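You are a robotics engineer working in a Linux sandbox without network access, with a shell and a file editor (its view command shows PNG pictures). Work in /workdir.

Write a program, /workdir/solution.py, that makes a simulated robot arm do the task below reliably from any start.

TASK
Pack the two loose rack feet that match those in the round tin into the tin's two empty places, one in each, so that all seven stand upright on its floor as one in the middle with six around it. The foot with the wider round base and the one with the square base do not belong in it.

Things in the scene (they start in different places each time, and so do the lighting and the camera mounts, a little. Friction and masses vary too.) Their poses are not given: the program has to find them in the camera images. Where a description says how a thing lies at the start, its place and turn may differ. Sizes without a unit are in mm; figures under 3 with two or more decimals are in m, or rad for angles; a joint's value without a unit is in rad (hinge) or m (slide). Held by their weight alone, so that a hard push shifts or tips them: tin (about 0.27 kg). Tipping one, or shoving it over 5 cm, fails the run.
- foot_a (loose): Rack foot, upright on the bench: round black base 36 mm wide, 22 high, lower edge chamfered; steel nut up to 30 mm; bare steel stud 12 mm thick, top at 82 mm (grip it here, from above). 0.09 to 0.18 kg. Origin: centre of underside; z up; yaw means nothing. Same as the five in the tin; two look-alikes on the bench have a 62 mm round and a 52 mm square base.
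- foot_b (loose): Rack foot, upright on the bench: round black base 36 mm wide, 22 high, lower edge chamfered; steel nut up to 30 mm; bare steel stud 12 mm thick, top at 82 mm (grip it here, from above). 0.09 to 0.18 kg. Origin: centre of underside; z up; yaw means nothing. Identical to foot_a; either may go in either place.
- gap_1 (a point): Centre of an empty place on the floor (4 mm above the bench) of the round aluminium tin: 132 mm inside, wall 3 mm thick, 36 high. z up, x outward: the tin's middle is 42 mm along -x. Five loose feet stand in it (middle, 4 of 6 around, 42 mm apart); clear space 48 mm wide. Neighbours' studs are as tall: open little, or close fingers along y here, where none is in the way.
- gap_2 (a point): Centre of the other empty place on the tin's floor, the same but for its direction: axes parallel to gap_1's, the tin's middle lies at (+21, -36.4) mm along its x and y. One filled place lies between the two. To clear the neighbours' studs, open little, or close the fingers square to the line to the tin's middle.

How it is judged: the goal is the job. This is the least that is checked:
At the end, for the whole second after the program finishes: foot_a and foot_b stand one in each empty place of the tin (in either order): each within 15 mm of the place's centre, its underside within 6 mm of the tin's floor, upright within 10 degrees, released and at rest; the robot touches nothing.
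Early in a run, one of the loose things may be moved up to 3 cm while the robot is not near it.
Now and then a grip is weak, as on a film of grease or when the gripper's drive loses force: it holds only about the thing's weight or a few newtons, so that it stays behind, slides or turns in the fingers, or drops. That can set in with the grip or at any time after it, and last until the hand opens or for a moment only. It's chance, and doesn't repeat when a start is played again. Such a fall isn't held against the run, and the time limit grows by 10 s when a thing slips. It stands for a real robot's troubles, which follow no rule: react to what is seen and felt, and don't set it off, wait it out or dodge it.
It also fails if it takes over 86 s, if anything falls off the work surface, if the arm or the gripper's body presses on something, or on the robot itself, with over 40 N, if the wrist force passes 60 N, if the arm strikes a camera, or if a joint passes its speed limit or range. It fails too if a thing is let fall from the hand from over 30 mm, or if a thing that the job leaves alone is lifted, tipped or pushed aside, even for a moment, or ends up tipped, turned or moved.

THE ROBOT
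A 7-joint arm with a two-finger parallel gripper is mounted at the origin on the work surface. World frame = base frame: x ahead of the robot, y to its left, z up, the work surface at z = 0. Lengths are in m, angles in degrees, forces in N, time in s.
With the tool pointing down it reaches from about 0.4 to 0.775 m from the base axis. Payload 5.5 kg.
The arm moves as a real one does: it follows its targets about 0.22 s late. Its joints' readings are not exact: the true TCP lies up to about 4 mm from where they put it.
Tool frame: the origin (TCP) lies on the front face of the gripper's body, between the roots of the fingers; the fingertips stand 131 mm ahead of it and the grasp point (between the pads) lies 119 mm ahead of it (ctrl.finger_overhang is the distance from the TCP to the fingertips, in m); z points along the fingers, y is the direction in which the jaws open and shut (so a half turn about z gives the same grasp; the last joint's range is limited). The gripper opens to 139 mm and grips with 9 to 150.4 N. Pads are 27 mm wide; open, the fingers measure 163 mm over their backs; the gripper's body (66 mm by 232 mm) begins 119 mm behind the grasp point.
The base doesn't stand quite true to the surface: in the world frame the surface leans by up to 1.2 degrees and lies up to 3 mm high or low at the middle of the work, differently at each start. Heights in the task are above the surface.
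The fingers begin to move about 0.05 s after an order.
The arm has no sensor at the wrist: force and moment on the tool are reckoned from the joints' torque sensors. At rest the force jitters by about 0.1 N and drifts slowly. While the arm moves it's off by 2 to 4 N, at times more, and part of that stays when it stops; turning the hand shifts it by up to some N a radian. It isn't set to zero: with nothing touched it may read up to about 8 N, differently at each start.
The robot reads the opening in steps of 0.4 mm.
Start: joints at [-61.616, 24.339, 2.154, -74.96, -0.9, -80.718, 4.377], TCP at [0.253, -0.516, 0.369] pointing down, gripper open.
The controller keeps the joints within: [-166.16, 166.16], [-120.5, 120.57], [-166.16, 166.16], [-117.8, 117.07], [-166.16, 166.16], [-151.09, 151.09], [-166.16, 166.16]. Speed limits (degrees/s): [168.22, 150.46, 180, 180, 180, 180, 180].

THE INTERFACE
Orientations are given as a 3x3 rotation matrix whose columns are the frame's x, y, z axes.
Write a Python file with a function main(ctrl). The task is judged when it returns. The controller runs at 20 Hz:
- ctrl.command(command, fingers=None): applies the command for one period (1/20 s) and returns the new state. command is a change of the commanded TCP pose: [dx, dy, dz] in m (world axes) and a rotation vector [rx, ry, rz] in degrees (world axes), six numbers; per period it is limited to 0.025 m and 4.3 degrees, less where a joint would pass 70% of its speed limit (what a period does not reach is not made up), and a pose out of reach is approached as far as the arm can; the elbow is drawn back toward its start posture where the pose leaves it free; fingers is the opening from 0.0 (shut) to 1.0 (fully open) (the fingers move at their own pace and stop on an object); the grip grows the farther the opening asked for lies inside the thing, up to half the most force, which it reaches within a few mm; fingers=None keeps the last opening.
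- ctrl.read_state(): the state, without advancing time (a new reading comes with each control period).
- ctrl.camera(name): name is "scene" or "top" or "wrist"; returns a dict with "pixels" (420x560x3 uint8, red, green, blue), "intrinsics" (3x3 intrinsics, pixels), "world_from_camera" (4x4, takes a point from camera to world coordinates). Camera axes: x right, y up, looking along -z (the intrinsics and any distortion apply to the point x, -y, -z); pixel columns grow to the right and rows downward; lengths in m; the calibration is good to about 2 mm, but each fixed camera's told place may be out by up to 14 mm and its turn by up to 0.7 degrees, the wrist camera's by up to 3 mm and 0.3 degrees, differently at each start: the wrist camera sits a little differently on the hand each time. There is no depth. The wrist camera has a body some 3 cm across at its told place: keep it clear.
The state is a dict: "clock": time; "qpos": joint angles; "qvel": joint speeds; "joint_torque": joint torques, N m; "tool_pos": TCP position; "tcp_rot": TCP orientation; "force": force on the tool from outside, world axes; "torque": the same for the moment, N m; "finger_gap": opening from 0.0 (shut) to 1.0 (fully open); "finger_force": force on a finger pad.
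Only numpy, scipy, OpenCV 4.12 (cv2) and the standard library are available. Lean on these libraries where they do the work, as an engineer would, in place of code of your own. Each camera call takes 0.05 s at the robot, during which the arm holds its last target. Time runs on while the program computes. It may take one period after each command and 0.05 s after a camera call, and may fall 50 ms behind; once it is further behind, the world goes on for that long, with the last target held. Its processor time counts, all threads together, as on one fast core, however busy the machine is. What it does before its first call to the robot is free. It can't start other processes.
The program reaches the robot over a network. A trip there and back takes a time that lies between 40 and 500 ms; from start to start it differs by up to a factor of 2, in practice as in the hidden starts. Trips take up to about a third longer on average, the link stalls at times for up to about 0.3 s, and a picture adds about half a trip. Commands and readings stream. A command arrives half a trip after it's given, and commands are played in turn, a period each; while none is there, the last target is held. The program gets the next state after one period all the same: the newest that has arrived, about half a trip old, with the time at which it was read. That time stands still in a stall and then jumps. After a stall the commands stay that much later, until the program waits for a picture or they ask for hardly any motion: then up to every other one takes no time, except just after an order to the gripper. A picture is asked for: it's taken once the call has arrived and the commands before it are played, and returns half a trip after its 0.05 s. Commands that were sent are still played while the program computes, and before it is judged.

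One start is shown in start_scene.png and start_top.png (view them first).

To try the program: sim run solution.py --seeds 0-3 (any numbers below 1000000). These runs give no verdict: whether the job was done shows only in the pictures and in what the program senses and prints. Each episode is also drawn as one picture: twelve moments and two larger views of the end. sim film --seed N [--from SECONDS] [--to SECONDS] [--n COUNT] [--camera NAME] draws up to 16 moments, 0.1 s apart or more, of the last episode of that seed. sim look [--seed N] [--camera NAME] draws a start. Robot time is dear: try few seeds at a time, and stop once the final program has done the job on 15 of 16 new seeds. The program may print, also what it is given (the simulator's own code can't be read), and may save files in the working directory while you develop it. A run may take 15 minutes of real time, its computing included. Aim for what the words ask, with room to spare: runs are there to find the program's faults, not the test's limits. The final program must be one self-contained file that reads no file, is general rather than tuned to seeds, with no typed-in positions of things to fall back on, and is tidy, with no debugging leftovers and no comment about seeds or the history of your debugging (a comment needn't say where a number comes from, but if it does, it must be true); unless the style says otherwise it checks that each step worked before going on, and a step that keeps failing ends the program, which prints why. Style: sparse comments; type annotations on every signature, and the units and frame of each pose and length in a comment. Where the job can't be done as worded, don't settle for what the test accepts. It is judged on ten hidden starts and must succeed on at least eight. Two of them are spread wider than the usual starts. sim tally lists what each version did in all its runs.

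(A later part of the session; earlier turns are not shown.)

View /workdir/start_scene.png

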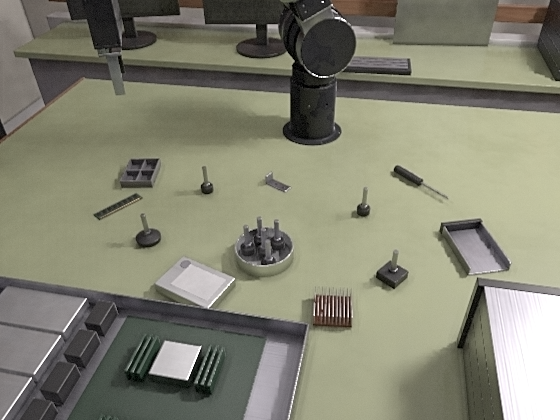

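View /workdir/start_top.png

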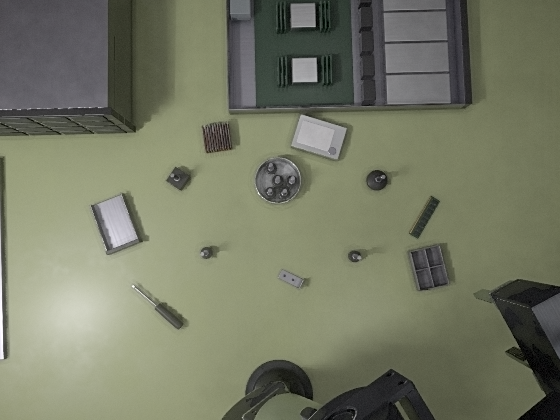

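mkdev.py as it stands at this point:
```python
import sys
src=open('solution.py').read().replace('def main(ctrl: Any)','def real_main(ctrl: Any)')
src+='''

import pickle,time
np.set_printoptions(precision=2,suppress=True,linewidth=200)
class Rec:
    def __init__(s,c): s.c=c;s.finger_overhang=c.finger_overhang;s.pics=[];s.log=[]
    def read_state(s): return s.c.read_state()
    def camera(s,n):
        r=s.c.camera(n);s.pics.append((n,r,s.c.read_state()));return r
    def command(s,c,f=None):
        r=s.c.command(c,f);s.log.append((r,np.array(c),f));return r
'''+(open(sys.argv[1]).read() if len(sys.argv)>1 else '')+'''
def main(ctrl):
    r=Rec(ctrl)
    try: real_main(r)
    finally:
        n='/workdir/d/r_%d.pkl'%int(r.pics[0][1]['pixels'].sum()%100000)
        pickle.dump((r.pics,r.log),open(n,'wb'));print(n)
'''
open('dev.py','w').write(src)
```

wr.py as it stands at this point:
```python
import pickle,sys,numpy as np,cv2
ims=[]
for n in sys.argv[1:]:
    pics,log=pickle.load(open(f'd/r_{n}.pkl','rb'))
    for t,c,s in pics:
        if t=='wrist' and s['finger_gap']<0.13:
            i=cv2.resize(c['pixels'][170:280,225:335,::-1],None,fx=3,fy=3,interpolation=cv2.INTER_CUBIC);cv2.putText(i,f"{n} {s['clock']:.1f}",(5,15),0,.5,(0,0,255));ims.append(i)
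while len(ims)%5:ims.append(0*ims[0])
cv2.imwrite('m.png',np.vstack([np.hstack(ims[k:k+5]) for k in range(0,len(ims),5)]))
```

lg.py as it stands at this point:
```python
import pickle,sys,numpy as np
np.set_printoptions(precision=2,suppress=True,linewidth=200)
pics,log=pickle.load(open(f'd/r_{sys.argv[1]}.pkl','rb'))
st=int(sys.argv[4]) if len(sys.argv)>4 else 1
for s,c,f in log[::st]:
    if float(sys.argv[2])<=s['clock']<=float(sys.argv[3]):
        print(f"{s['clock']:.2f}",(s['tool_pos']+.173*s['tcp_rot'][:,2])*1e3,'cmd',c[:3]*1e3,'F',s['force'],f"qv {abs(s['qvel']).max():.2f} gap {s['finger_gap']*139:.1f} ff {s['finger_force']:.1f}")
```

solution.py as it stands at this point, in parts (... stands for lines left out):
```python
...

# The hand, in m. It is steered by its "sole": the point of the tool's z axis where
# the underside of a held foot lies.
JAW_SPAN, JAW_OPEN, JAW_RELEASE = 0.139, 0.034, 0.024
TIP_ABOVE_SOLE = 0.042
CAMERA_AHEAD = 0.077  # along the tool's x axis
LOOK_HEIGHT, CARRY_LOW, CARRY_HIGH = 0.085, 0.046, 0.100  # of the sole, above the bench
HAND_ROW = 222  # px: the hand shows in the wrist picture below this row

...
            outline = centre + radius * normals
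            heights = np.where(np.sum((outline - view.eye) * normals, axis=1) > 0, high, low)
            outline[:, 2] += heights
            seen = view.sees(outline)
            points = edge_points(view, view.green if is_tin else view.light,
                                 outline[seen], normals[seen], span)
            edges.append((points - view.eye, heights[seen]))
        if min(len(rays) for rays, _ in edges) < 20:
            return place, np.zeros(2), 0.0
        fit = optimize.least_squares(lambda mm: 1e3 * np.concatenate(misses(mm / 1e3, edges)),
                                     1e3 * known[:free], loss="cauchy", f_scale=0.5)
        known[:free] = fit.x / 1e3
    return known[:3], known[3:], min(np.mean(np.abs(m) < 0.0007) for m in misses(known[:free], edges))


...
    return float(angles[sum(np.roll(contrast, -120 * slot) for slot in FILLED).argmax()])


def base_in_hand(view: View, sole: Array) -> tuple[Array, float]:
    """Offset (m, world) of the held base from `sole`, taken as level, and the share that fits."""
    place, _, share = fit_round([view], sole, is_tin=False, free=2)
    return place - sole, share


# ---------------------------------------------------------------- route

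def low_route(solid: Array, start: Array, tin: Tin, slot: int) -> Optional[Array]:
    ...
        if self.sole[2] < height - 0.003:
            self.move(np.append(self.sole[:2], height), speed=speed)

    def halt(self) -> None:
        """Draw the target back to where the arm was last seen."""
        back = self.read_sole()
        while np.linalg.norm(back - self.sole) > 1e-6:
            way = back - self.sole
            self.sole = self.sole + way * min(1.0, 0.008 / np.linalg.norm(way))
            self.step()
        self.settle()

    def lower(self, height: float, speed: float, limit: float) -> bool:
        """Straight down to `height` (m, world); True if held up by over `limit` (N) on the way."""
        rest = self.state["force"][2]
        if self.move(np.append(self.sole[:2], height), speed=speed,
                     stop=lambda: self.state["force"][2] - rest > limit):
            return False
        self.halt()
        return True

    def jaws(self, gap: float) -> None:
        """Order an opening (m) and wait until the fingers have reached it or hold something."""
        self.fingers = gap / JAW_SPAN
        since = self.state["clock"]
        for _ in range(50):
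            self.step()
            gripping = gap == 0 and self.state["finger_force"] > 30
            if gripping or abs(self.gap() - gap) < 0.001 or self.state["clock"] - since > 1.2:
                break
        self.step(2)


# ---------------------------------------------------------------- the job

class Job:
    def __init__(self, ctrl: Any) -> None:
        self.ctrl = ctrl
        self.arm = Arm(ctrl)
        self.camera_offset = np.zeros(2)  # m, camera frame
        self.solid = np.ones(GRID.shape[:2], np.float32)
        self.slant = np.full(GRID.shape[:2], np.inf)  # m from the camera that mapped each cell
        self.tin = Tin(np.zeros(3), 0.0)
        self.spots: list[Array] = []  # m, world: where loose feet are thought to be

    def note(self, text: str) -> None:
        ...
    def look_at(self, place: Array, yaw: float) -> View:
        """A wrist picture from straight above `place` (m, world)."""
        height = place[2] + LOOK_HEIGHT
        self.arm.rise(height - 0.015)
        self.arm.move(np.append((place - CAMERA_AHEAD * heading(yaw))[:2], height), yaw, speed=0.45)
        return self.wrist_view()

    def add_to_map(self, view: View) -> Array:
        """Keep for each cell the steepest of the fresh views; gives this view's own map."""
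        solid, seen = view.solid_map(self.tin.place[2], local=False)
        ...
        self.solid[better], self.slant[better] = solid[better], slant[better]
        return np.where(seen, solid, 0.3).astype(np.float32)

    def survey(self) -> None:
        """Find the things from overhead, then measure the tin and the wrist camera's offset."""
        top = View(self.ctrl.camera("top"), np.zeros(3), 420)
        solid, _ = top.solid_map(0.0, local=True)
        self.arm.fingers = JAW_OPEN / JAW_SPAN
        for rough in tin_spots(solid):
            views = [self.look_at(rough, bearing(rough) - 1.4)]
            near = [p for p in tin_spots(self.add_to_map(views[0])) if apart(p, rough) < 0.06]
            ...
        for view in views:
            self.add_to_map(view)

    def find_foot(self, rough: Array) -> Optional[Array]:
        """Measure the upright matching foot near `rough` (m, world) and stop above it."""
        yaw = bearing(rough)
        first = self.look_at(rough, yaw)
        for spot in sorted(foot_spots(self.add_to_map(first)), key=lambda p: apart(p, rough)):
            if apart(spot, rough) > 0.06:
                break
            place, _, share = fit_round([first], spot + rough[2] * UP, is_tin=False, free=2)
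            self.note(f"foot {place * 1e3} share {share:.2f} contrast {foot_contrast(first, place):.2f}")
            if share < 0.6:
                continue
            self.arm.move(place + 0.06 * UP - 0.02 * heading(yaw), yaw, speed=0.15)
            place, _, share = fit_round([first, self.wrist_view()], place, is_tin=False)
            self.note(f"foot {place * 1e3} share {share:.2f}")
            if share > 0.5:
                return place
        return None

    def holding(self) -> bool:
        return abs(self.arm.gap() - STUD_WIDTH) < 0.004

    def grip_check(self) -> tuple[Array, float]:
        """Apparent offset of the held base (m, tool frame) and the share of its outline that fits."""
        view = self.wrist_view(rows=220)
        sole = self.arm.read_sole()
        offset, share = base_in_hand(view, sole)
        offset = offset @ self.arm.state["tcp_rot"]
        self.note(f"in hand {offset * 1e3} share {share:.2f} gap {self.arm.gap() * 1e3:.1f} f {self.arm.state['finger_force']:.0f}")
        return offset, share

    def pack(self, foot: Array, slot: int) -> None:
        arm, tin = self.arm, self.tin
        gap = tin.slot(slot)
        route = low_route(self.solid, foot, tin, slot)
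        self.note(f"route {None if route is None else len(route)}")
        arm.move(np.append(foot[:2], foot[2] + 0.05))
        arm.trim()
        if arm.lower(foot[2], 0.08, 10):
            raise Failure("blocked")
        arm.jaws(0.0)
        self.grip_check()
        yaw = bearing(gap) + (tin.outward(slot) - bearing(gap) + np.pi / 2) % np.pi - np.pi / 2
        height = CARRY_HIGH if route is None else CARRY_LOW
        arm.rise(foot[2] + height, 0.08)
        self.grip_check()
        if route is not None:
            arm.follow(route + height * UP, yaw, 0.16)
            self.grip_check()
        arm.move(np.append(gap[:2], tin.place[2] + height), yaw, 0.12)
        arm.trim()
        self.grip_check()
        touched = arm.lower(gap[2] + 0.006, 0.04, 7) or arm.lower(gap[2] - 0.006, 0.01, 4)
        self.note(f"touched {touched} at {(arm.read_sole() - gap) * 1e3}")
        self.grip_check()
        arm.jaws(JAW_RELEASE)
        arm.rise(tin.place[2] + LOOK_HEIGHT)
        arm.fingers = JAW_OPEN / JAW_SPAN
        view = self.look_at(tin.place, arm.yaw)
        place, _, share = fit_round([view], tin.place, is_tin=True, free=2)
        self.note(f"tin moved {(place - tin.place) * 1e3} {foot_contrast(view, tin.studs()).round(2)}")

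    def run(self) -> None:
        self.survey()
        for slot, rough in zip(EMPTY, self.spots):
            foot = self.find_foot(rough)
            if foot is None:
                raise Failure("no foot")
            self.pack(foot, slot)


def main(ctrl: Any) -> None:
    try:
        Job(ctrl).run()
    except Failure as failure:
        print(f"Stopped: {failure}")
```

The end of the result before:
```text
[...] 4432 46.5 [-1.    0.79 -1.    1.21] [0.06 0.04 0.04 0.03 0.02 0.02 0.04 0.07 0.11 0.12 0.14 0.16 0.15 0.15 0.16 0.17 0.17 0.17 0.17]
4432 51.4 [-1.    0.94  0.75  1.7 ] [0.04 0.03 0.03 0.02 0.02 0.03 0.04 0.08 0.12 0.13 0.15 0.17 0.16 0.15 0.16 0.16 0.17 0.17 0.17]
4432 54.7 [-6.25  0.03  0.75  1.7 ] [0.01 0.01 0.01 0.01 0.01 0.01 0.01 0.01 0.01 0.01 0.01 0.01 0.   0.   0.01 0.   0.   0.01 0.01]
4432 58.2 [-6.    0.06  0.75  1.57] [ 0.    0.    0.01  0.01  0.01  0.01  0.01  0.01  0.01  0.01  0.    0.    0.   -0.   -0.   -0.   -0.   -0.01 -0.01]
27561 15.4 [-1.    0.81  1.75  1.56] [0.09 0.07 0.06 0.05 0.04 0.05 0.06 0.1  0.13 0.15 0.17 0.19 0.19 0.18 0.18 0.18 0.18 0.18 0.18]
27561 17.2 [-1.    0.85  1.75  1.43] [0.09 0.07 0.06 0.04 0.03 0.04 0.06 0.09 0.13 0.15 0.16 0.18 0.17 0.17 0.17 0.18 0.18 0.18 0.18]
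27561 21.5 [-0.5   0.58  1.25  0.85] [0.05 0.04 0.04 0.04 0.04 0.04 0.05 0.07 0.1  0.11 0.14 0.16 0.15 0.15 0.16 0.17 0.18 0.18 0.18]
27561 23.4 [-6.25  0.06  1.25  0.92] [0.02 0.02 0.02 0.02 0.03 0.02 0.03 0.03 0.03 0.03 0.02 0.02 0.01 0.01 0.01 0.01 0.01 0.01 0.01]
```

```bash
cd /workdir; python3 - <<'E'
s=open('solution.py').read()
s=s.replace("LOOK_HEIGHT, CARRY_LOW, CARRY_HIGH = 0.085, 0.046, 0.100","LOOK_HEIGHT, CARRY_LOW, CARRY_HIGH = 0.085, 0.047, 0.125")
s=s.replace("np.abs(m) < 0.0007","np.abs(m) < 0.001")
s=s.replace("seen = view.sees(outline)\n","""seen = view.sees(outline)
            if not is_tin:
                stud = view.project(centre + np.linspace(NUT_TOP, STUD_TOP, 8)[:, None] * UP)
                seen &= apart(view.project(outline)[:, None], stud).min(axis=1) > 9  # px
""")
a=s.index("def base_in_hand");b=s.index("# ---------------------------------------------------------------- route")
s=s[:a]+'''def base_edge(view: View, sole: Array, axes: Array) -> float:
    """Seeming shift (m, along the tool's x) of a held base, given the sole and tool axes (world).

    It grows by about 1 mm for 5 mm of slide or 1.5 degrees of turn. Needs bare bench beneath.
    """
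    steps = np.arange(-0.008, 0.010, 0.0001)
    arc = BASE_OUTLINE * heading(np.linspace(-0.6, 0.6, 15)) - BASE_TOP * UP
    points = sole + (arc[:, None] + steps[:, None] * [1, 0, 0]) @ axes.T
    hue = view.sample(view.green, points).mean(axis=0) / (view.sample(view.light, points).mean(axis=0) + 10)
    return float(steps[ndimage.gaussian_filter1d(hue, 10, order=1).argmax()])


'''+s[b:]
a=s.index("    def halt(");b=s.index("# ---------------------------------------------------------------- the job")
s=s[:a]+'''    def halt(self) -> None:
        """Draw the target back to where the arm was last seen."""
        back = self.read_sole()
        while np.linalg.norm(back - self.sole) > 1e-6:
            way = back - self.sole
            self.sole = self.sole + way * min(1.0, 0.008 / np.linalg.norm(way))
            self.step()
        self.settle()

    def pressed(self, limit: float) -> Callable[[], bool]:
        """A test for the force on the tool having changed by over `limit` (N) from now."""
        rest = self.state["force"].copy()
        return lambda: bool(np.linalg.norm(self.state["force"] - rest) > limit)

    def lower(self, height: float, speed: float, limit: float) -> bool:
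        """Straight down to `height` (m, world); True if stopped by over `limit` (N) on the way."""
        if self.move(np.append(self.sole[:2], height), speed=speed, stop=self.pressed(limit)):
            return False
        self.halt()
        return True

    def jaws(self, gap: float) -> None:
        """Order an opening (m) and wait until the fingers have reached it or grip something."""
        self.fingers = gap / JAW_SPAN
        since = self.state["clock"]
        for _ in range(50):
            self.step()
            gripping = gap == 0 and self.state["finger_force"] > 30
            if gripping or abs(self.gap() - gap) < 0.001 or self.state["clock"] - since > 1.2:
                break
        self.step(2)

    def holds_stud(self) -> bool:
        return abs(self.gap() - STUD_WIDTH) < 0.004

    def ease_grip(self) -> None:
        """Hold the stud so lightly that it slides before the stiff arm can press hard on anything."""
        self.fingers = JAW_LIGHT / JAW_SPAN


'''+s[b:]
s=s.replace("JAW_SPAN, JAW_OPEN, JAW_RELEASE = 0.139, 0.034, 0.024","JAW_SPAN, JAW_OPEN, JAW_RELEASE, JAW_LIGHT = 0.139, 0.034, 0.024, 0.0114")
a=s.index("    def find_foot(");b=s.index("def main(")
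s=s[:a]+'''    def find_foot(self, rough: Array) -> Optional[Array]:
        """Measure the upright matching foot near `rough` (m, world) and stop close above it."""
        for _ in range(3):
            yaw = bearing(rough)
            first = self.look_at(rough, yaw)
            near = [p + rough[2] * UP for p in foot_spots(self.add_to_map(first))
                    if apart(p, rough) < 0.06 and apart(p, self.tin.place) > TIN_RADIUS]
            fits = [fit_round([first], p, is_tin=False, free=2) for p in near]
            self.note(f"feet {[(p * 1e3, s, foot_contrast(first, p)) for p, _, s in fits]}")
            places = [p for p, _, share in fits if share > 0.6 and foot_contrast(first, p) > 0.5]
            if not places:
                return None
            rough = min(places, key=lambda p: apart(p, rough))
            if apart(rough, first.eye) > 0.045:
                continue
            self.arm.move(rough + 0.06 * UP - 0.02 * heading(yaw), yaw, speed=0.15)
            second = self.wrist_view()
            place, _, share = fit_round([first, second], rough, is_tin=False)
            still_there = any(apart(p, place) < 0.007 for p in foot_spots(self.own_map(second)))
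            self.note(f"foot {place * 1e3} share {share:.2f} {still_there}")
            if still_there and share > 0.5 and abs(place[2] - self.tin.place[2]) < 0.015:
                return place
        return None

    def grip_reading(self) -> float:
        """Seeming shift of the held base, m, tool frame."""
        view = self.wrist_view()
        shift = base_edge(view, self.arm.read_sole(), self.arm.state["tcp_rot"])
        self.note(f"in hand {shift * 1e3:.1f} gap {self.arm.gap() * 1e3:.1f} f {self.arm.state['finger_force']:.0f}")
        return shift

    def set_down(self, floor: float, slid: bool) -> None:
        """Stand the held foot on a surface at height `floor` (m, world) and let go."""
        arm = self.arm
        arm.ease_grip()
        touched = (arm.lower(floor + 0.004, 0.025 if slid else 0.045, 7)
                   or arm.lower(floor - 0.005, 0.006, 3.5))
        self.note(f"touched {touched} at {(arm.read_sole()[2] - floor) * 1e3:.1f} f {arm.state['finger_force']:.0f}")
        arm.jaws(JAW_RELEASE)

    def give_up_grip(self, why: str, bench: float) -> None:
        """After a slip: stand the foot on the bench (height in m, world) if still held, and note its place."""
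        self.note(why)
        self.spots.insert(0, np.append(self.arm.read_sole()[:2], bench))
        if self.arm.holds_stud():
            self.arm.halt()
            self.set_down(bench, slid=True)
        else:
            self.arm.halt()

    def pack(self, foot: Array) -> None:
        """Take the foot standing at `foot` (m, world) to an empty place, or as far as the grip lasts."""
        arm, tin = self.arm, self.tin
        routes = {slot: low_route(self.solid, foot, tin, slot) for slot in self.empty}
        slot = min(routes, key=lambda k: np.inf if routes[k] is None else len(routes[k]))
        route, gap = routes[slot], tin.slot(slot)
        yaw = bearing(gap) + (tin.outward(slot) - bearing(gap) + np.pi / 2) % np.pi - np.pi / 2
        height = CARRY_HIGH if route is None else CARRY_LOW
        self.note(f"slot {slot} route {None if route is None else len(route)}")

        if not arm.move(foot, speed=0.09, stop=arm.pressed(10)):
            arm.halt()
            self.note("the fingers met something on the way down")
            self.spots.insert(0, foot)
            return
        arm.trim()
        arm.jaws(0.0)
        if not arm.holds_stud():
            self.note("the fingers did not close on a stud")
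            arm.jaws(JAW_OPEN)
            self.spots.insert(0, foot)
            return
        firm = self.grip_reading()

        def grip_kept() -> bool:
            return arm.holds_stud() and abs(self.grip_reading() - firm) < 0.0011

        def carry(way: Array, to_yaw: float, speed: float) -> bool:
            knocked = arm.pressed(10)
            return arm.follow(way, to_yaw, speed, lambda: knocked() or not arm.holds_stud())

        arm.rise(foot[2] + CARRY_LOW, 0.08)
        if not grip_kept():
            return self.give_up_grip("the foot slipped as it was lifted", foot[2])
        if route is None:
            arrived = carry(np.array([foot + height * UP, gap + height * UP]), yaw, 0.16)
        else:
            if not (carry(route + height * UP, yaw, 0.16) and grip_kept()):
                bench = route[apart(route, arm.read_sole()).argmin(), 2]
                return self.give_up_grip("the foot slipped on the way", bench)
            arrived = carry(np.append(gap[:2], tin.place[2] + height)[None], yaw, 0.12)
        if arrived:
            arm.ease_grip()
            arm.trim()
            self.set_down(gap[2], slid=False)
        elif arm.holds_stud():
            raise Failure("the carried foot knocked against something")
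        else:
            self.give_up_grip("the foot fell near the tin", tin.place[2])
        self.inspect_tin()

    def inspect_tin(self) -> None:
        """See where the tin is now and which of its places are still empty."""
        view = self.look_at(self.tin.place, self.arm.yaw)
        self.add_to_map(view)
        place, _, share = fit_round([view], self.tin.place, is_tin=True, free=2)
        if share < 0.6:
            raise Failure("the tin is no longer where it was")
        self.tin.place = place
        nudges = circles([0.0, 0.002, 0.004, 0.006], 0.0, 12)
        contrast = foot_contrast(view, self.tin.studs()[:, None] + nudges)
        best = contrast.argmax(axis=1)
        self.note(f"tin {place * 1e3} {contrast.max(axis=1).round(2)} {(nudges[best][[1, 3], :2] * 1e3).ravel()}")
        standing = contrast.max(axis=1) > 0.55 * np.median(contrast.max(axis=1))
        if not all(standing[[0] + [slot + 1 for slot in FILLED]]):
            raise Failure("one of the five feet in the tin is out of its place")
        self.empty = [slot for slot in EMPTY if not standing[slot + 1]]

    def run(self) -> None:
        self.survey()
        for _ in range(8):
            self.spots = [p for p in self.spots if apart(p, self.tin.place) > TIN_RADIUS]
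            if not self.spots:
                raise Failure("no loose matching foot is to be seen")
            foot = self.find_foot(self.spots.pop(0))
            if foot is not None:
                self.pack(foot)
            if not self.empty:
                self.note("all seven feet stand in the tin")
                return
        raise Failure("too many tries went wrong")


'''+s[b:]
s=s.replace('''        self.arm.rise(height - 0.015)
''','''        self.arm.rise(height - 0.015)
        self.arm.fingers = JAW_OPEN / JAW_SPAN
''').replace('''        self.arm.fingers = JAW_OPEN / JAW_SPAN
        for rough''','''        for rough''')
a=s.index("    def add_to_map(");b=s.index("    def survey(")
s=s[:a]+'''    def own_map(self, view: View) -> Array:
        solid, seen = view.solid_map(self.tin.place[2], local=False)
        return np.where(seen, solid, np.float32(0.3))

    def add_to_map(self, view: View) -> Array:
        """Keep for each cell the steepest of the fresh views; gives this view's own map."""
        solid, seen = view.solid_map(self.tin.place[2], local=False)
        slant = apart(GRID, view.eye)
        better = seen & (slant < self.slant + 0.05)
        self.solid[better], self.slant[better] = solid[better], slant[better]
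        return np.where(seen, solid, np.float32(0.3))

'''+s[b:]
s=s.replace('''        self.spots: list''','''        self.empty = list(EMPTY)
        self.spots: list''')
open('solution.py','w').write(s)
E
python3 mkdev.py; sim run dev.py --seeds 2,5,8,16
```

```text
seed 2: ran (50.89 s, 0.72 s of it while the program computed)
  peaks (forces smoothed over 0.04 s; joint_speed as a share of its limit): {'wrist_N': 23.15, 'joint_speed': 0.64}
  printed:
      5.7 s  tin [496.82 -65.64  -3.66] turn 213.0 offset [-1.88  2.97] share 1.00 [array([2.11, 0.03, 2.02, 0.22, 1.54, 1.38, 1.29], dtype=float32), array([2.28, 0.01, 1.98, 0.23, 1.79, 1.58, 1.45], dtype=float32)]
      7.9 s  feet [(array([620.08, 208.25,  -3.66]), np.float64(1.0), np.float32(2.0820587))]
      9.6 s  foot [620.04 208.26  -0.26] share 0.83 True
      9.6 s  slot 2 route 42
     13.3 s  in hand -1.5 gap 10.6 f 75
     15.0 s  in hand -1.4 gap 10.6 f 75
     18.3 s  in hand -1.8 gap 10.6 f 75
     24.0 s  touched True at -1.3 f 11
     27.2 s  tin [497.17 -65.51  -3.66] [2.17 0.48 1.97 1.69 1.46 1.51 1.38] [ 6.    0.   -1.   -1.73]
     29.8 s  feet [(array([ 548.23, -405.52,   -3.66]), np.float64(0.8375), np.float32(1.4582486))]
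     30.9 s  feet [(array([ 547.55, -406.09,   -3.66]), np.float64(0.9895833333333334), np.float32(1.9504361))]
     32.9 s  foot [ 547.81 -405.75   -7.88] share 0.76 True
     32.9 s  slot 0 route 41
     35.4 s  in hand -1.7 gap 10.6 f 75
     37.1 s  in hand -2.2 gap 10.6 f 75
     40.7 s  in hand -0.6 gap 10.6 f 75
     46.2 s  touched True at -1.3 f 11
     49.2 s  tin [496.95 -65.32  -3.66] [2.3  1.76 2.03 2.05 1.63 1.52 1.36] [-1.73 -1.   -1.   -1.73]
     49.2 s  all seven feet stand in the tin
    /workdir/d/r_27561.pkl
seed 5: ran (46.73 s, 0.72 s of it while the program computed)
  peaks (forces smoothed over 0.04 s; joint_speed as a share of its limit): {'wrist_N': 20.81, 'joint_speed': 0.5}
  printed:
      6.0 s  tin [643.71 -43.65  -3.74] turn 282.5 offset [-1.82 -1.48] share 1.00 [array([1.45, 0.07, 1.52, 0.01, 1.03, 1.27, 1.74], dtype=float32), array([1.79, 0.22, 1.77, 0.01, 1.46, 1.18, 1.57], dtype=float32)]
      8.3 s  feet [(array([ 578.24, -165.98,   -3.74]), np.float64(1.0), np.float32(1.6918552))]
     10.2 s  foot [ 578.22 -165.51   -3.31] share 0.92 True
     10.2 s  slot 0 route 13
     12.5 s  in hand -0.7 gap 10.6 f 75
     14.1 s  in hand -1.1 gap 10.6 f 75
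     16.1 s  in hand -0.9 gap 10.6 f 75
     20.9 s  touched True at 2.4 f 11
     24.3 s  tin [643.58 -43.63  -3.74] [1.72 1.4  1.5  0.22 1.26 1.31 1.8 ] [-0.  -2.  -5.2 -3. ]
     26.5 s  feet [(array([593.84, 399.31,  -3.74]), np.float64(0.9479166666666666), np.float32(1.9110746))]
     28.4 s  foot [593.93 399.06   4.78] share 0.80 True
     28.4 s  slot 2 route 54
     30.8 s  in hand -1.9 gap 10.6 f 75
     32.5 s  in hand -2.2 gap 10.6 f 75
     36.5 s  in hand -1.4 gap 10.6 f 75
     41.6 s  touched True at 1.7 f 11
     45.0 s  tin [643.79 -43.26  -3.74] [1.6  1.78 1.84 1.28 1.37 1.07 1.54] [-0. -2.  0.  0.]
     45.0 s  all seven feet stand in the tin
    /workdir/d/r_40213.pkl
seed 8: ran (49.12 s, 0.59 s of it while the program computed)
  peaks (forces smoothed over 0.04 s; joint_speed as a share of its limit): {'wrist_N': 23.43, 'joint_speed': 0.68}
  printed:
      6.1 s  tin [574.37  15.97  -1.16] turn 103.5 offset [-0.44  1.69] share 0.99 [array([ 2.29,  0.02,  1.68, -0.05,  2.06,  2.11,  1.9 ], dtype=float32), array([ 2.06,  0.09,  1.48, -0.18,  1.6 ,  2.23,  2.27], dtype=float32)]
      8.4 s  feet [(array([518.35, 209.69,  -1.16]), np.float64(0.9895833333333334), np.float32(2.3899758))]
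     10.3 s  foot [518.06 209.99   0.02] share 0.78 True
     10.3 s  slot 0 route 15
     13.7 s  in hand -0.7 gap 10.6 f 75
     15.8 s  in hand -1.1 gap 10.6 f 75
     18.2 s  in hand 0.1 gap 10.6 f 75
     25.3 s  touched True at -0.8 f 11
     28.1 s  tin [574.18  16.    -1.16] [2.36 2.04 1.93 0.06 1.86 1.94 1.8 ] [ 1.73 -1.    5.2   3.  ]
     30.4 s  feet [(array([ 361.17, -248.81,   -1.16]), np.float64(1.0), np.float32(2.282297))]
     32.1 s  foot [ 361.39 -248.62    2.27] share 0.81 True
     32.1 s  slot 2 route 27
     35.0 s  in hand -1.3 gap 10.6 f 75
     36.6 s  in hand -1.6 gap 10.6 f 75
     39.3 s  in hand -1.4 gap 10.6 f 75
     44.5 s  touched True at 0.1 f 11
     47.5 s  tin [574.42  16.11  -1.16] [2.24 1.74 1.35 1.63 1.79 2.16 1.99] [ 1.73 -1.    0.    0.  ]
     47.5 s  all seven feet stand in the tin
    /workdir/d/r_32587.pkl
seed 16: ran (63.38 s, 0.76 s of it while the program computed)
  peaks (forces smoothed over 0.04 s; joint_speed as a share of its limit): {'wrist_N': 24.03, 'joint_speed': 0.54}
  printed:
      5.8 s  tin [443.07  36.32   3.23] turn 305.0 offset [-0.57  2.63] share 0.99 [array([ 1.73, -0.1 ,  1.36,  0.16,  1.39,  1.39,  1.52], dtype=float32), array([ 1.78, -0.05,  1.41,  0.08,  1.28,  1.08,  1.16], dtype=float32)]
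      8.4 s  feet [(array([ 519.21, -149.76,    3.23]), np.float64(0.975609756097561), np.float32(1.2984171))]
      9.8 s  feet [(array([ 518.83, -150.4 ,    3.23]), np.float64(1.0), np.float32(1.5899987))]
     11.5 s  foot [ 518.87 -150.18    5.49] share 0.99 True
     11.5 s  slot 0 route 14
     13.9 s  in hand -1.3 gap 10.6 f 75
     15.6 s  in hand -1.6 gap 11.4 f 32
     17.4 s  in hand -1.0 gap 11.4 f 32
     22.6 s  touched True at 0.8 f 11
     25.8 s  tin [442.9   36.61   3.23] [1.8  1.5  1.45 0.33 1.37 1.33 1.49] [ 0.  0. -0. -6.]
     27.9 s  feet [(array([505.71, 322.87,   3.23]), np.float64(0.9895833333333334), np.float32(1.4819484))]
     29.6 s  foot [505.42 323.13   1.89] share 0.86 True
     29.6 s  slot 2 route 27
     32.5 s  in hand -0.5 gap 10.6 f 75
     34.1 s  in hand -1.0 gap 10.6 f 75
     36.7 s  in hand -1.7 gap 10.6 f 75
     36.7 s  the foot slipped on the way
     41.7 s  touched True at -1.5 f 11
     45.4 s  feet [(array([493.93, 131.58,   3.23]), np.float64(0.8541666666666666), np.float32(1.447731))]
     47.5 s  foot [493.9  131.98   2.13] share 0.69 True
     47.5 s  slot 2 route 3
     50.1 s  in hand -1.5 gap 10.6 f 75
     51.8 s  in hand -1.9 gap 10.6 f 75
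     53.3 s  in hand -2.2 gap 10.6 f 75
     58.6 s  touched True at -2.1 f 11
     61.7 s  tin [443.1   36.71   3.23] [1.44 1.45 1.4  1.19 1.22 0.7  1.07] [0. 0. 0. 0.]
     61.7 s  all seven feet stand in the tin
    /workdir/d/r_71147.pkl
seed 2 drawn, picture: /workdir/pics/film_12_2.png
seed 5 drawn, picture: /workdir/pics/film_12_5.png
seed 8 drawn, picture: /workdir/pics/film_12_8.png
seed 16 drawn, picture: /workdir/pics/film_12_16.png
4 run
```

View /workdir/pics/film_12_16.png

```bash
cd /workdir; python3 wr.py 27561 40213 32587 71147; python3 lg.py 71147 13.5 15.6 2;  python3 lg.py 32587 10 28 5
```

View /workdir/m.png

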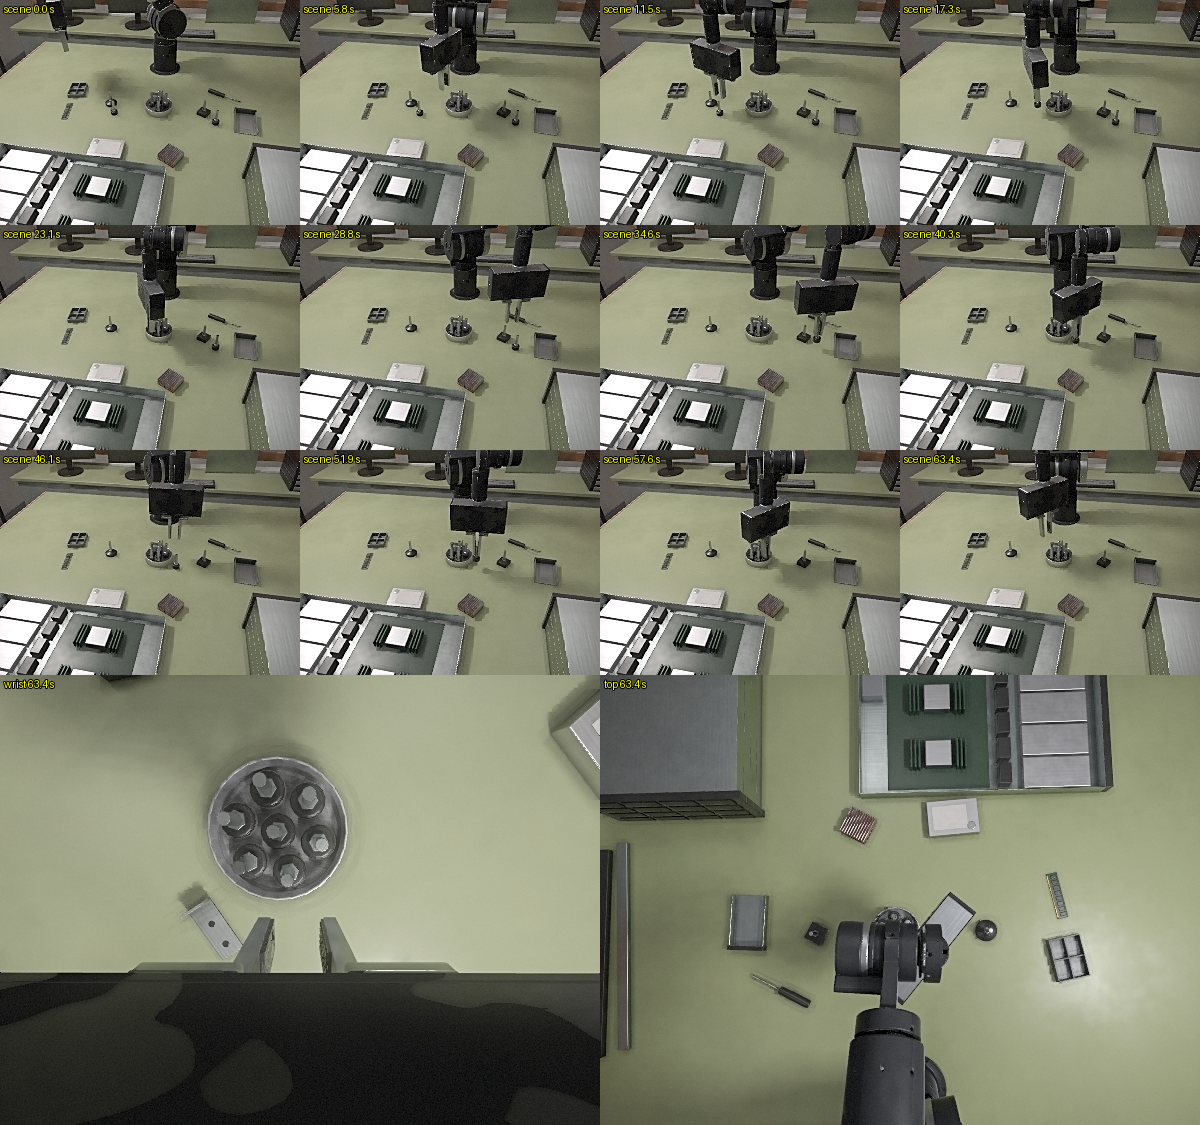

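```text
13.58 [ 519.19 -150.52    6.18] cmd [0. 0. 0.] F [4.03 0.33 2.71] qv 0.56 gap 34.1 ff 0.0
13.68 [ 519.16 -150.52    6.05] cmd [0. 0. 0.] F [3.87 0.29 2.59] qv 0.52 gap 31.9 ff 0.0
13.78 [ 519.1  -150.51    5.92] cmd [0. 0. 0.] F [4.1  0.23 1.25] qv 0.59 gap 11.0 ff 75.6
13.88 [ 519.1  -150.51    5.84] cmd [0. 0. 0.] F [3.23 0.99 4.84] qv 0.47 gap 10.6 ff 75.2
14.27 [ 518.96 -150.46    5.45] cmd [0.   0.   0.26] F [3.98 1.23 5.08] qv 0.18 gap 11.4 ff 32.4
14.36 [ 518.9  -150.46    5.48] cmd [0.   0.   1.26] F [3.65 0.85 2.7 ] qv 0.20 gap 11.4 ff 32.4
14.47 [ 518.75 -150.55    5.57] cmd [0.   0.   2.66] F [2.62 0.6  0.55] qv 0.25 gap 11.4 ff 32.4
14.57 [ 519.02 -150.63    6.17] cmd [0.   0.   3.65] F [3.31 0.35 0.18] qv 1.42 gap 11.4 ff 32.4
14.66 [ 518.1  -150.39    8.  ] cmd [0.   0.   3.92] F [ 1.43  1.05 -0.56] qv 4.82 gap 11.4 ff 32.4
14.76 [ 518.33 -150.42   12.6 ] cmd [0.   0.   3.92] F [ 2.2  -0.3  -0.65] qv 7.14 gap 11.4 ff 32.4
14.86 [ 518.87 -150.51   19.25] cmd [0.   0.   3.65] F [ 3.24 -0.04  0.22] qv 8.86 gap 11.4 ff 32.4
14.96 [ 519.25 -150.57   26.84] cmd [0.   0.   2.66] F [ 2.6   0.59 -0.75] qv 9.79 gap 11.4 ff 32.4
15.06 [ 519.43 -150.6    34.5 ] cmd [0.   0.   1.26] F [ 3.18  0.05 -0.42] qv 9.70 gap 11.4 ff 32.4
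15.16 [ 519.51 -150.62   41.58] cmd [0.   0.   0.26] F [ 1.65 -0.27  0.24] qv 8.44 gap 11.4 ff 32.4
15.26 [ 519.58 -150.63   47.14] cmd [0. 0. 0.] F [ 2.72  0.52 -0.59] qv 5.88 gap 11.4 ff 32.4
15.35 [ 519.49 -150.63   50.29] cmd [0. 0. 0.] F [ 2.72  0.55 -0.41] qv 3.46 gap 11.4 ff 32.4
15.47 [ 519.2  -150.56   51.91] cmd [0. 0. 0.] F [ 1.77 -0.2  -0.79] qv 1.29 gap 11.4 ff 32.4
15.56 [ 518.96 -150.5    52.21] cmd [0. 0. 0.] F [ 2.19  0.14 -0.93] qv 0.57 gap 11.4 ff 32.4
10.20 [500.75 200.73  59.64] cmd [0. 0. 0.] F [3.55 0.16 1.98] qv 1.73 gap 34.1 ff 0.0
10.80 [500.5  200.96  59.02] cmd [ 0.22  0.1  -0.72] F [ 4.2  -0.22  1.99] qv 0.13 gap 34.1 ff 0.0
11.02 [500.49 200.85  58.88] cmd [ 1.21  0.53 -3.92] F [4.51 0.23 2.53] qv 0.96 gap 34.1 ff 0.0
11.31 [502.79 201.98  50.84] cmd [ 1.3   0.57 -4.2 ] F [4.49 0.46 1.54] qv 3.81 gap 34.1 ff 0.0
11.55 [506.74 203.64  43.88] cmd [ 0.88  0.39 -2.85] F [ 4.69 -0.7   1.99] qv 6.94 gap 34.1 ff 0.0
11.81 [511.52 205.77  22.62] cmd [ 0.02  0.01 -0.06] F [ 4.79 -0.    2.18] qv 8.91 gap 34.1 ff 0.0
12.06 [515.81 207.6    5.08] cmd [0. 0. 0.] F [ 4.58 -0.12  1.24] qv 4.86 gap 34.1 ff 0.0
12.30 [518.13 208.61   0.83] cmd [0. 0. 0.] F [4.89 0.4  2.27] qv 0.85 gap 34.1 ff 0.0
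12.56 [518.8  208.95   0.61] cmd [0. 0. 0.] F [ 4.85 -0.14  2.47] qv 0.80 gap 34.1 ff 0.0
12.81 [518.71 208.93   0.21] cmd [-0.7   1.06 -0.46] F [ 5.09 -0.45  2.46] qv 0.79 gap 34.1 ff 0.0
13.06 [518.22 210.02  -0.69] cmd [0. 0. 0.] F [5.35 0.19 1.03] qv 0.72 gap 34.1 ff 0.0
13.30 [517.81 210.77  -1.03] cmd [0. 0. 0.] F [5.48 0.29 0.74] qv 0.84 gap 34.1 ff 0.0
13.56 [517.27 210.98  -1.34] cmd [0. 0. 0.] F [5.39 0.04 2.  ] qv 0.92 gap 13.6 ff 1.3
14.19 [517.49 211.1   -1.34] cmd [0.   0.   0.26] F [ 5.31  0.75 -0.41] qv 0.23 gap 10.6 ff 75.2
14.45 [517.68 211.2   -1.21] cmd [0.   0.   3.25] F [ 5.52  0.66 -0.33] qv 0.28 gap 10.6 ff 75.2
14.70 [516.52 210.63   3.16] cmd [0.   0.   3.92] F [ 4.91 -0.63 -1.32] qv 6.44 gap 10.6 ff 75.2
14.94 [517.74 211.29  20.73] cmd [0.   0.   1.96] F [5.28 0.65 0.21] qv 7.77 gap 10.6 ff 75.2
15.19 [517.25 211.27  34.93] cmd [0. 0. 0.] F [ 4.24  0.68 -0.56] qv 7.41 gap 10.6 ff 75.2
15.46 [517.5  211.33  44.57] cmd [0. 0. 0.] F [ 5.47  0.33 -0.69] qv 1.76 gap 10.6 ff 75.2
15.70 [517.16 211.02  45.29] cmd [0. 0. 0.] F [ 5.    0.47 -1.27] qv 0.26 gap 10.6 ff 75.2
16.21 [517.43 210.8   45.61] cmd [ 1.14 -0.98 -0.02] F [ 5.21  0.25 -1.13] qv 0.19 gap 10.6 ff 75.2
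16.45 [518.86 210.43  46.83] cmd [ 1.77 -4.25 -0.05] F [3.59 0.4  0.08] qv 17.87 gap 10.6 ff 75.2
16.70 [526.39 200.52  47.1 ] cmd [ 0.31 -4.67 -0.05] F [4.36 0.84 0.77] qv 56.93 gap 10.6 ff 75.1
16.96 [532.19 179.31  46.19] cmd [ 0.01 -4.68 -0.05] F [3.25 0.71 0.46] qv 65.98 gap 10.6 ff 75.1
17.22 [533.68 155.49  46.14] cmd [ 0.   -3.88 -0.06] F [0.72 0.34 0.34] qv 67.83 gap 10.6 ff 75.1
17.46 [533.84 133.33  45.93] cmd [ 0.   -0.32 -0.  ] F [-1.64  0.89  0.79] qv 63.24 gap 10.6 ff 75.1
17.60 [533.75 123.62  45.62] cmd [0. 0. 0.] F [-1.66  0.63 -0.9 ] qv 40.81 gap 10.6 ff 75.2
17.96 [532.88 117.52  44.62] cmd [0. 0. 0.] F [-0.44  1.3   0.36] qv 4.25 gap 10.6 ff 75.2
18.56 [533.17 116.97  44.61] cmd [ 0.04 -0.07  0.  ] F [ 0.11  1.73 -0.39] qv 2.88 gap 10.6 ff 75.2
18.80 [533.14 116.83  44.41] cmd [ 1.73 -3.34  0.  ] F [-0.64  1.89 -0.47] qv 2.42 gap 10.6 ff 75.2
19.06 [535.36 112.09  44.26] cmd [ 2.55 -4.93  0.  ] F [-2.14  2.65 -0.57] qv 8.90 gap 10.6 ff 75.2
19.32 [547.21  91.5   45.61] cmd [ 1.73 -3.34  0.  ] F [-1.08  2.06  0.26] qv 14.33 gap 10.6 ff 75.2
19.56 [557.67  69.18  44.36] cmd [ 0.04 -0.07  0.  ] F [-1.03  1.3  -0.72] qv 11.53 gap 10.6 ff 75.2
19.81 [562.72  58.96  44.01] cmd [0. 0. 0.] F [-0.86  1.6  -0.58] qv 3.55 gap 10.6 ff 75.2
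20.05 [563.77  58.53  44.16] cmd [0. 0. 0.] F [-2.61  1.72 -0.78] qv 3.21 gap 10.6 ff 75.2
20.30 [563.27  58.    44.63] cmd [0. 0. 0.] F [-1.34  1.06 -0.29] qv 2.90 gap 10.6 ff 75.2
20.57 [563.57  57.8   44.51] cmd [0. 0. 0.] F [-1.94  0.53 -0.41] qv 2.69 gap 11.4 ff 24.9
20.81 [565.14  56.76  45.2 ] cmd [0. 0. 0.] F [-1.98  1.29 -0.1 ] qv 2.50 gap 11.7 ff 10.8
21.06 [565.35  56.73  45.67] cmd [0. 0. 0.] F [-2.01  1.38  0.38] qv 2.25 gap 11.7 ff 10.8
21.32 [563.77  56.62  45.5 ] cmd [0. 0. 0.] F [-1.4   0.92 -0.39] qv 1.85 gap 11.7 ff 10.8
21.56 [563.58  56.73  45.63] cmd [0. 0. 0.] F [-0.65  1.23 -0.96] qv 1.88 gap 11.7 ff 10.8
21.81 [564.1   56.72  45.42] cmd [0. 0. 0.] F [-0.81  1.23 -0.15] qv 1.88 gap 11.7 ff 10.8
22.06 [564.95  56.8   45.38] cmd [ 0.    0.   -1.08] F [-1.68  0.58  0.23] qv 1.58 gap 11.7 ff 10.8
22.31 [565.49  56.91  44.71] cmd [ 0.    0.   -2.17] F [-2.13  0.85  0.21] qv 2.10 gap 11.7 ff 10.8
22.55 [565.78  56.98  38.58] cmd [ 0.    0.   -2.17] F [-1.24  1.16 -0.04] qv 4.79 gap 11.7 ff 10.8
22.82 [565.    56.83  26.17] cmd [ 0.    0.   -2.02] F [-1.12  0.31  1.03] qv 5.57 gap 11.7 ff 10.8
23.04 [565.1   56.84  16.66] cmd [ 0.    0.   -0.37] F [-1.15  1.7   0.14] qv 5.30 gap 11.7 ff 10.8
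23.30 [564.86  56.8    8.35] cmd [0. 0. 0.] F [-1.19  0.87  0.03] qv 2.16 gap 11.7 ff 10.8
23.56 [565.1   56.84   6.71] cmd [ 0.  0. -0.] F [-1.43  0.88  0.05] qv 0.68 gap 11.7 ff 10.8
23.81 [564.87  56.79   6.14] cmd [ 0.   0.  -0.2] F [-1.68  1.04  0.35] qv 0.71 gap 11.7 ff 10.8
24.05 [564.72  56.76   5.61] cmd [ 0.    0.   -0.29] F [-1.39  0.28  0.29] qv 0.65 gap 11.7 ff 10.8
24.31 [565.05  56.83   5.07] cmd [ 0.    0.   -0.29] F [-1.29  0.88  0.24] qv 0.73 gap 11.7 ff 10.8
24.56 [565.38  56.91   4.28] cmd [ 0.    0.   -0.29] F [-0.87  0.65  0.99] qv 0.82 gap 11.7 ff 10.8
24.81 [565.49  56.92   2.99] cmd [ 0.    0.   -0.29] F [-1.07  0.9   0.92] qv 0.64 gap 11.7 ff 10.8
25.06 [565.56  56.93   2.07] cmd [0. 0. 0.] F [-5.61  3.2  25.81] qv 0.50 gap 11.7 ff 11.2
25.29 [566.01  56.83   1.87] cmd [0. 0. 0.] F [-4.33  2.2  19.46] qv 0.50 gap 11.7 ff 11.0
25.56 [566.01  56.94   1.78] cmd [0. 0. 0.] F [-1.49  0.64  2.38] qv 0.56 gap 19.4 ff 0.0
25.81 [565.86  56.96   1.69] cmd [0.   0.   0.11] F [-1.44  0.95  1.84] qv 0.36 gap 23.8 ff 0.0
26.06 [565.64  56.93   1.63] cmd [0.   0.   5.01] F [-1.36  0.53  2.12] qv 0.45 gap 23.8 ff 0.0
26.31 [565.44  56.9    6.69] cmd [0.   0.   6.89] F [0.02 1.46 1.74] qv 2.83 gap 23.8 ff 0.0
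26.56 [564.88  56.9   17.7 ] cmd [0.   0.   1.27] F [-2.38  1.11  0.29] qv 12.46 gap 23.8 ff 0.0
26.81 [566.88  57.14  49.82] cmd [0. 0. 0.] F [-0.91  1.74  1.99] qv 14.22 gap 23.8 ff 0.0
27.06 [566.41  57.08  66.25] cmd [0. 0. 0.] F [-2.04  1.1   1.76] qv 3.58 gap 23.8 ff 0.0
27.31 [565.48  56.94  67.58] cmd [-1.12  4.23  1.88] F [-1.05  1.78  0.64] qv 0.42 gap 23.8 ff 0.0
27.56 [565.75  57.11  68.44] cmd [0. 0. 0.] F [-0.22  1.3   0.95] qv 2.13 gap 30.1 ff 0.0
27.80 [559.84  81.27  79.32] cmd [0. 0. 0.] F [-0.62  3.01  0.49] qv 11.25 gap 34.1 ff 0.0
```

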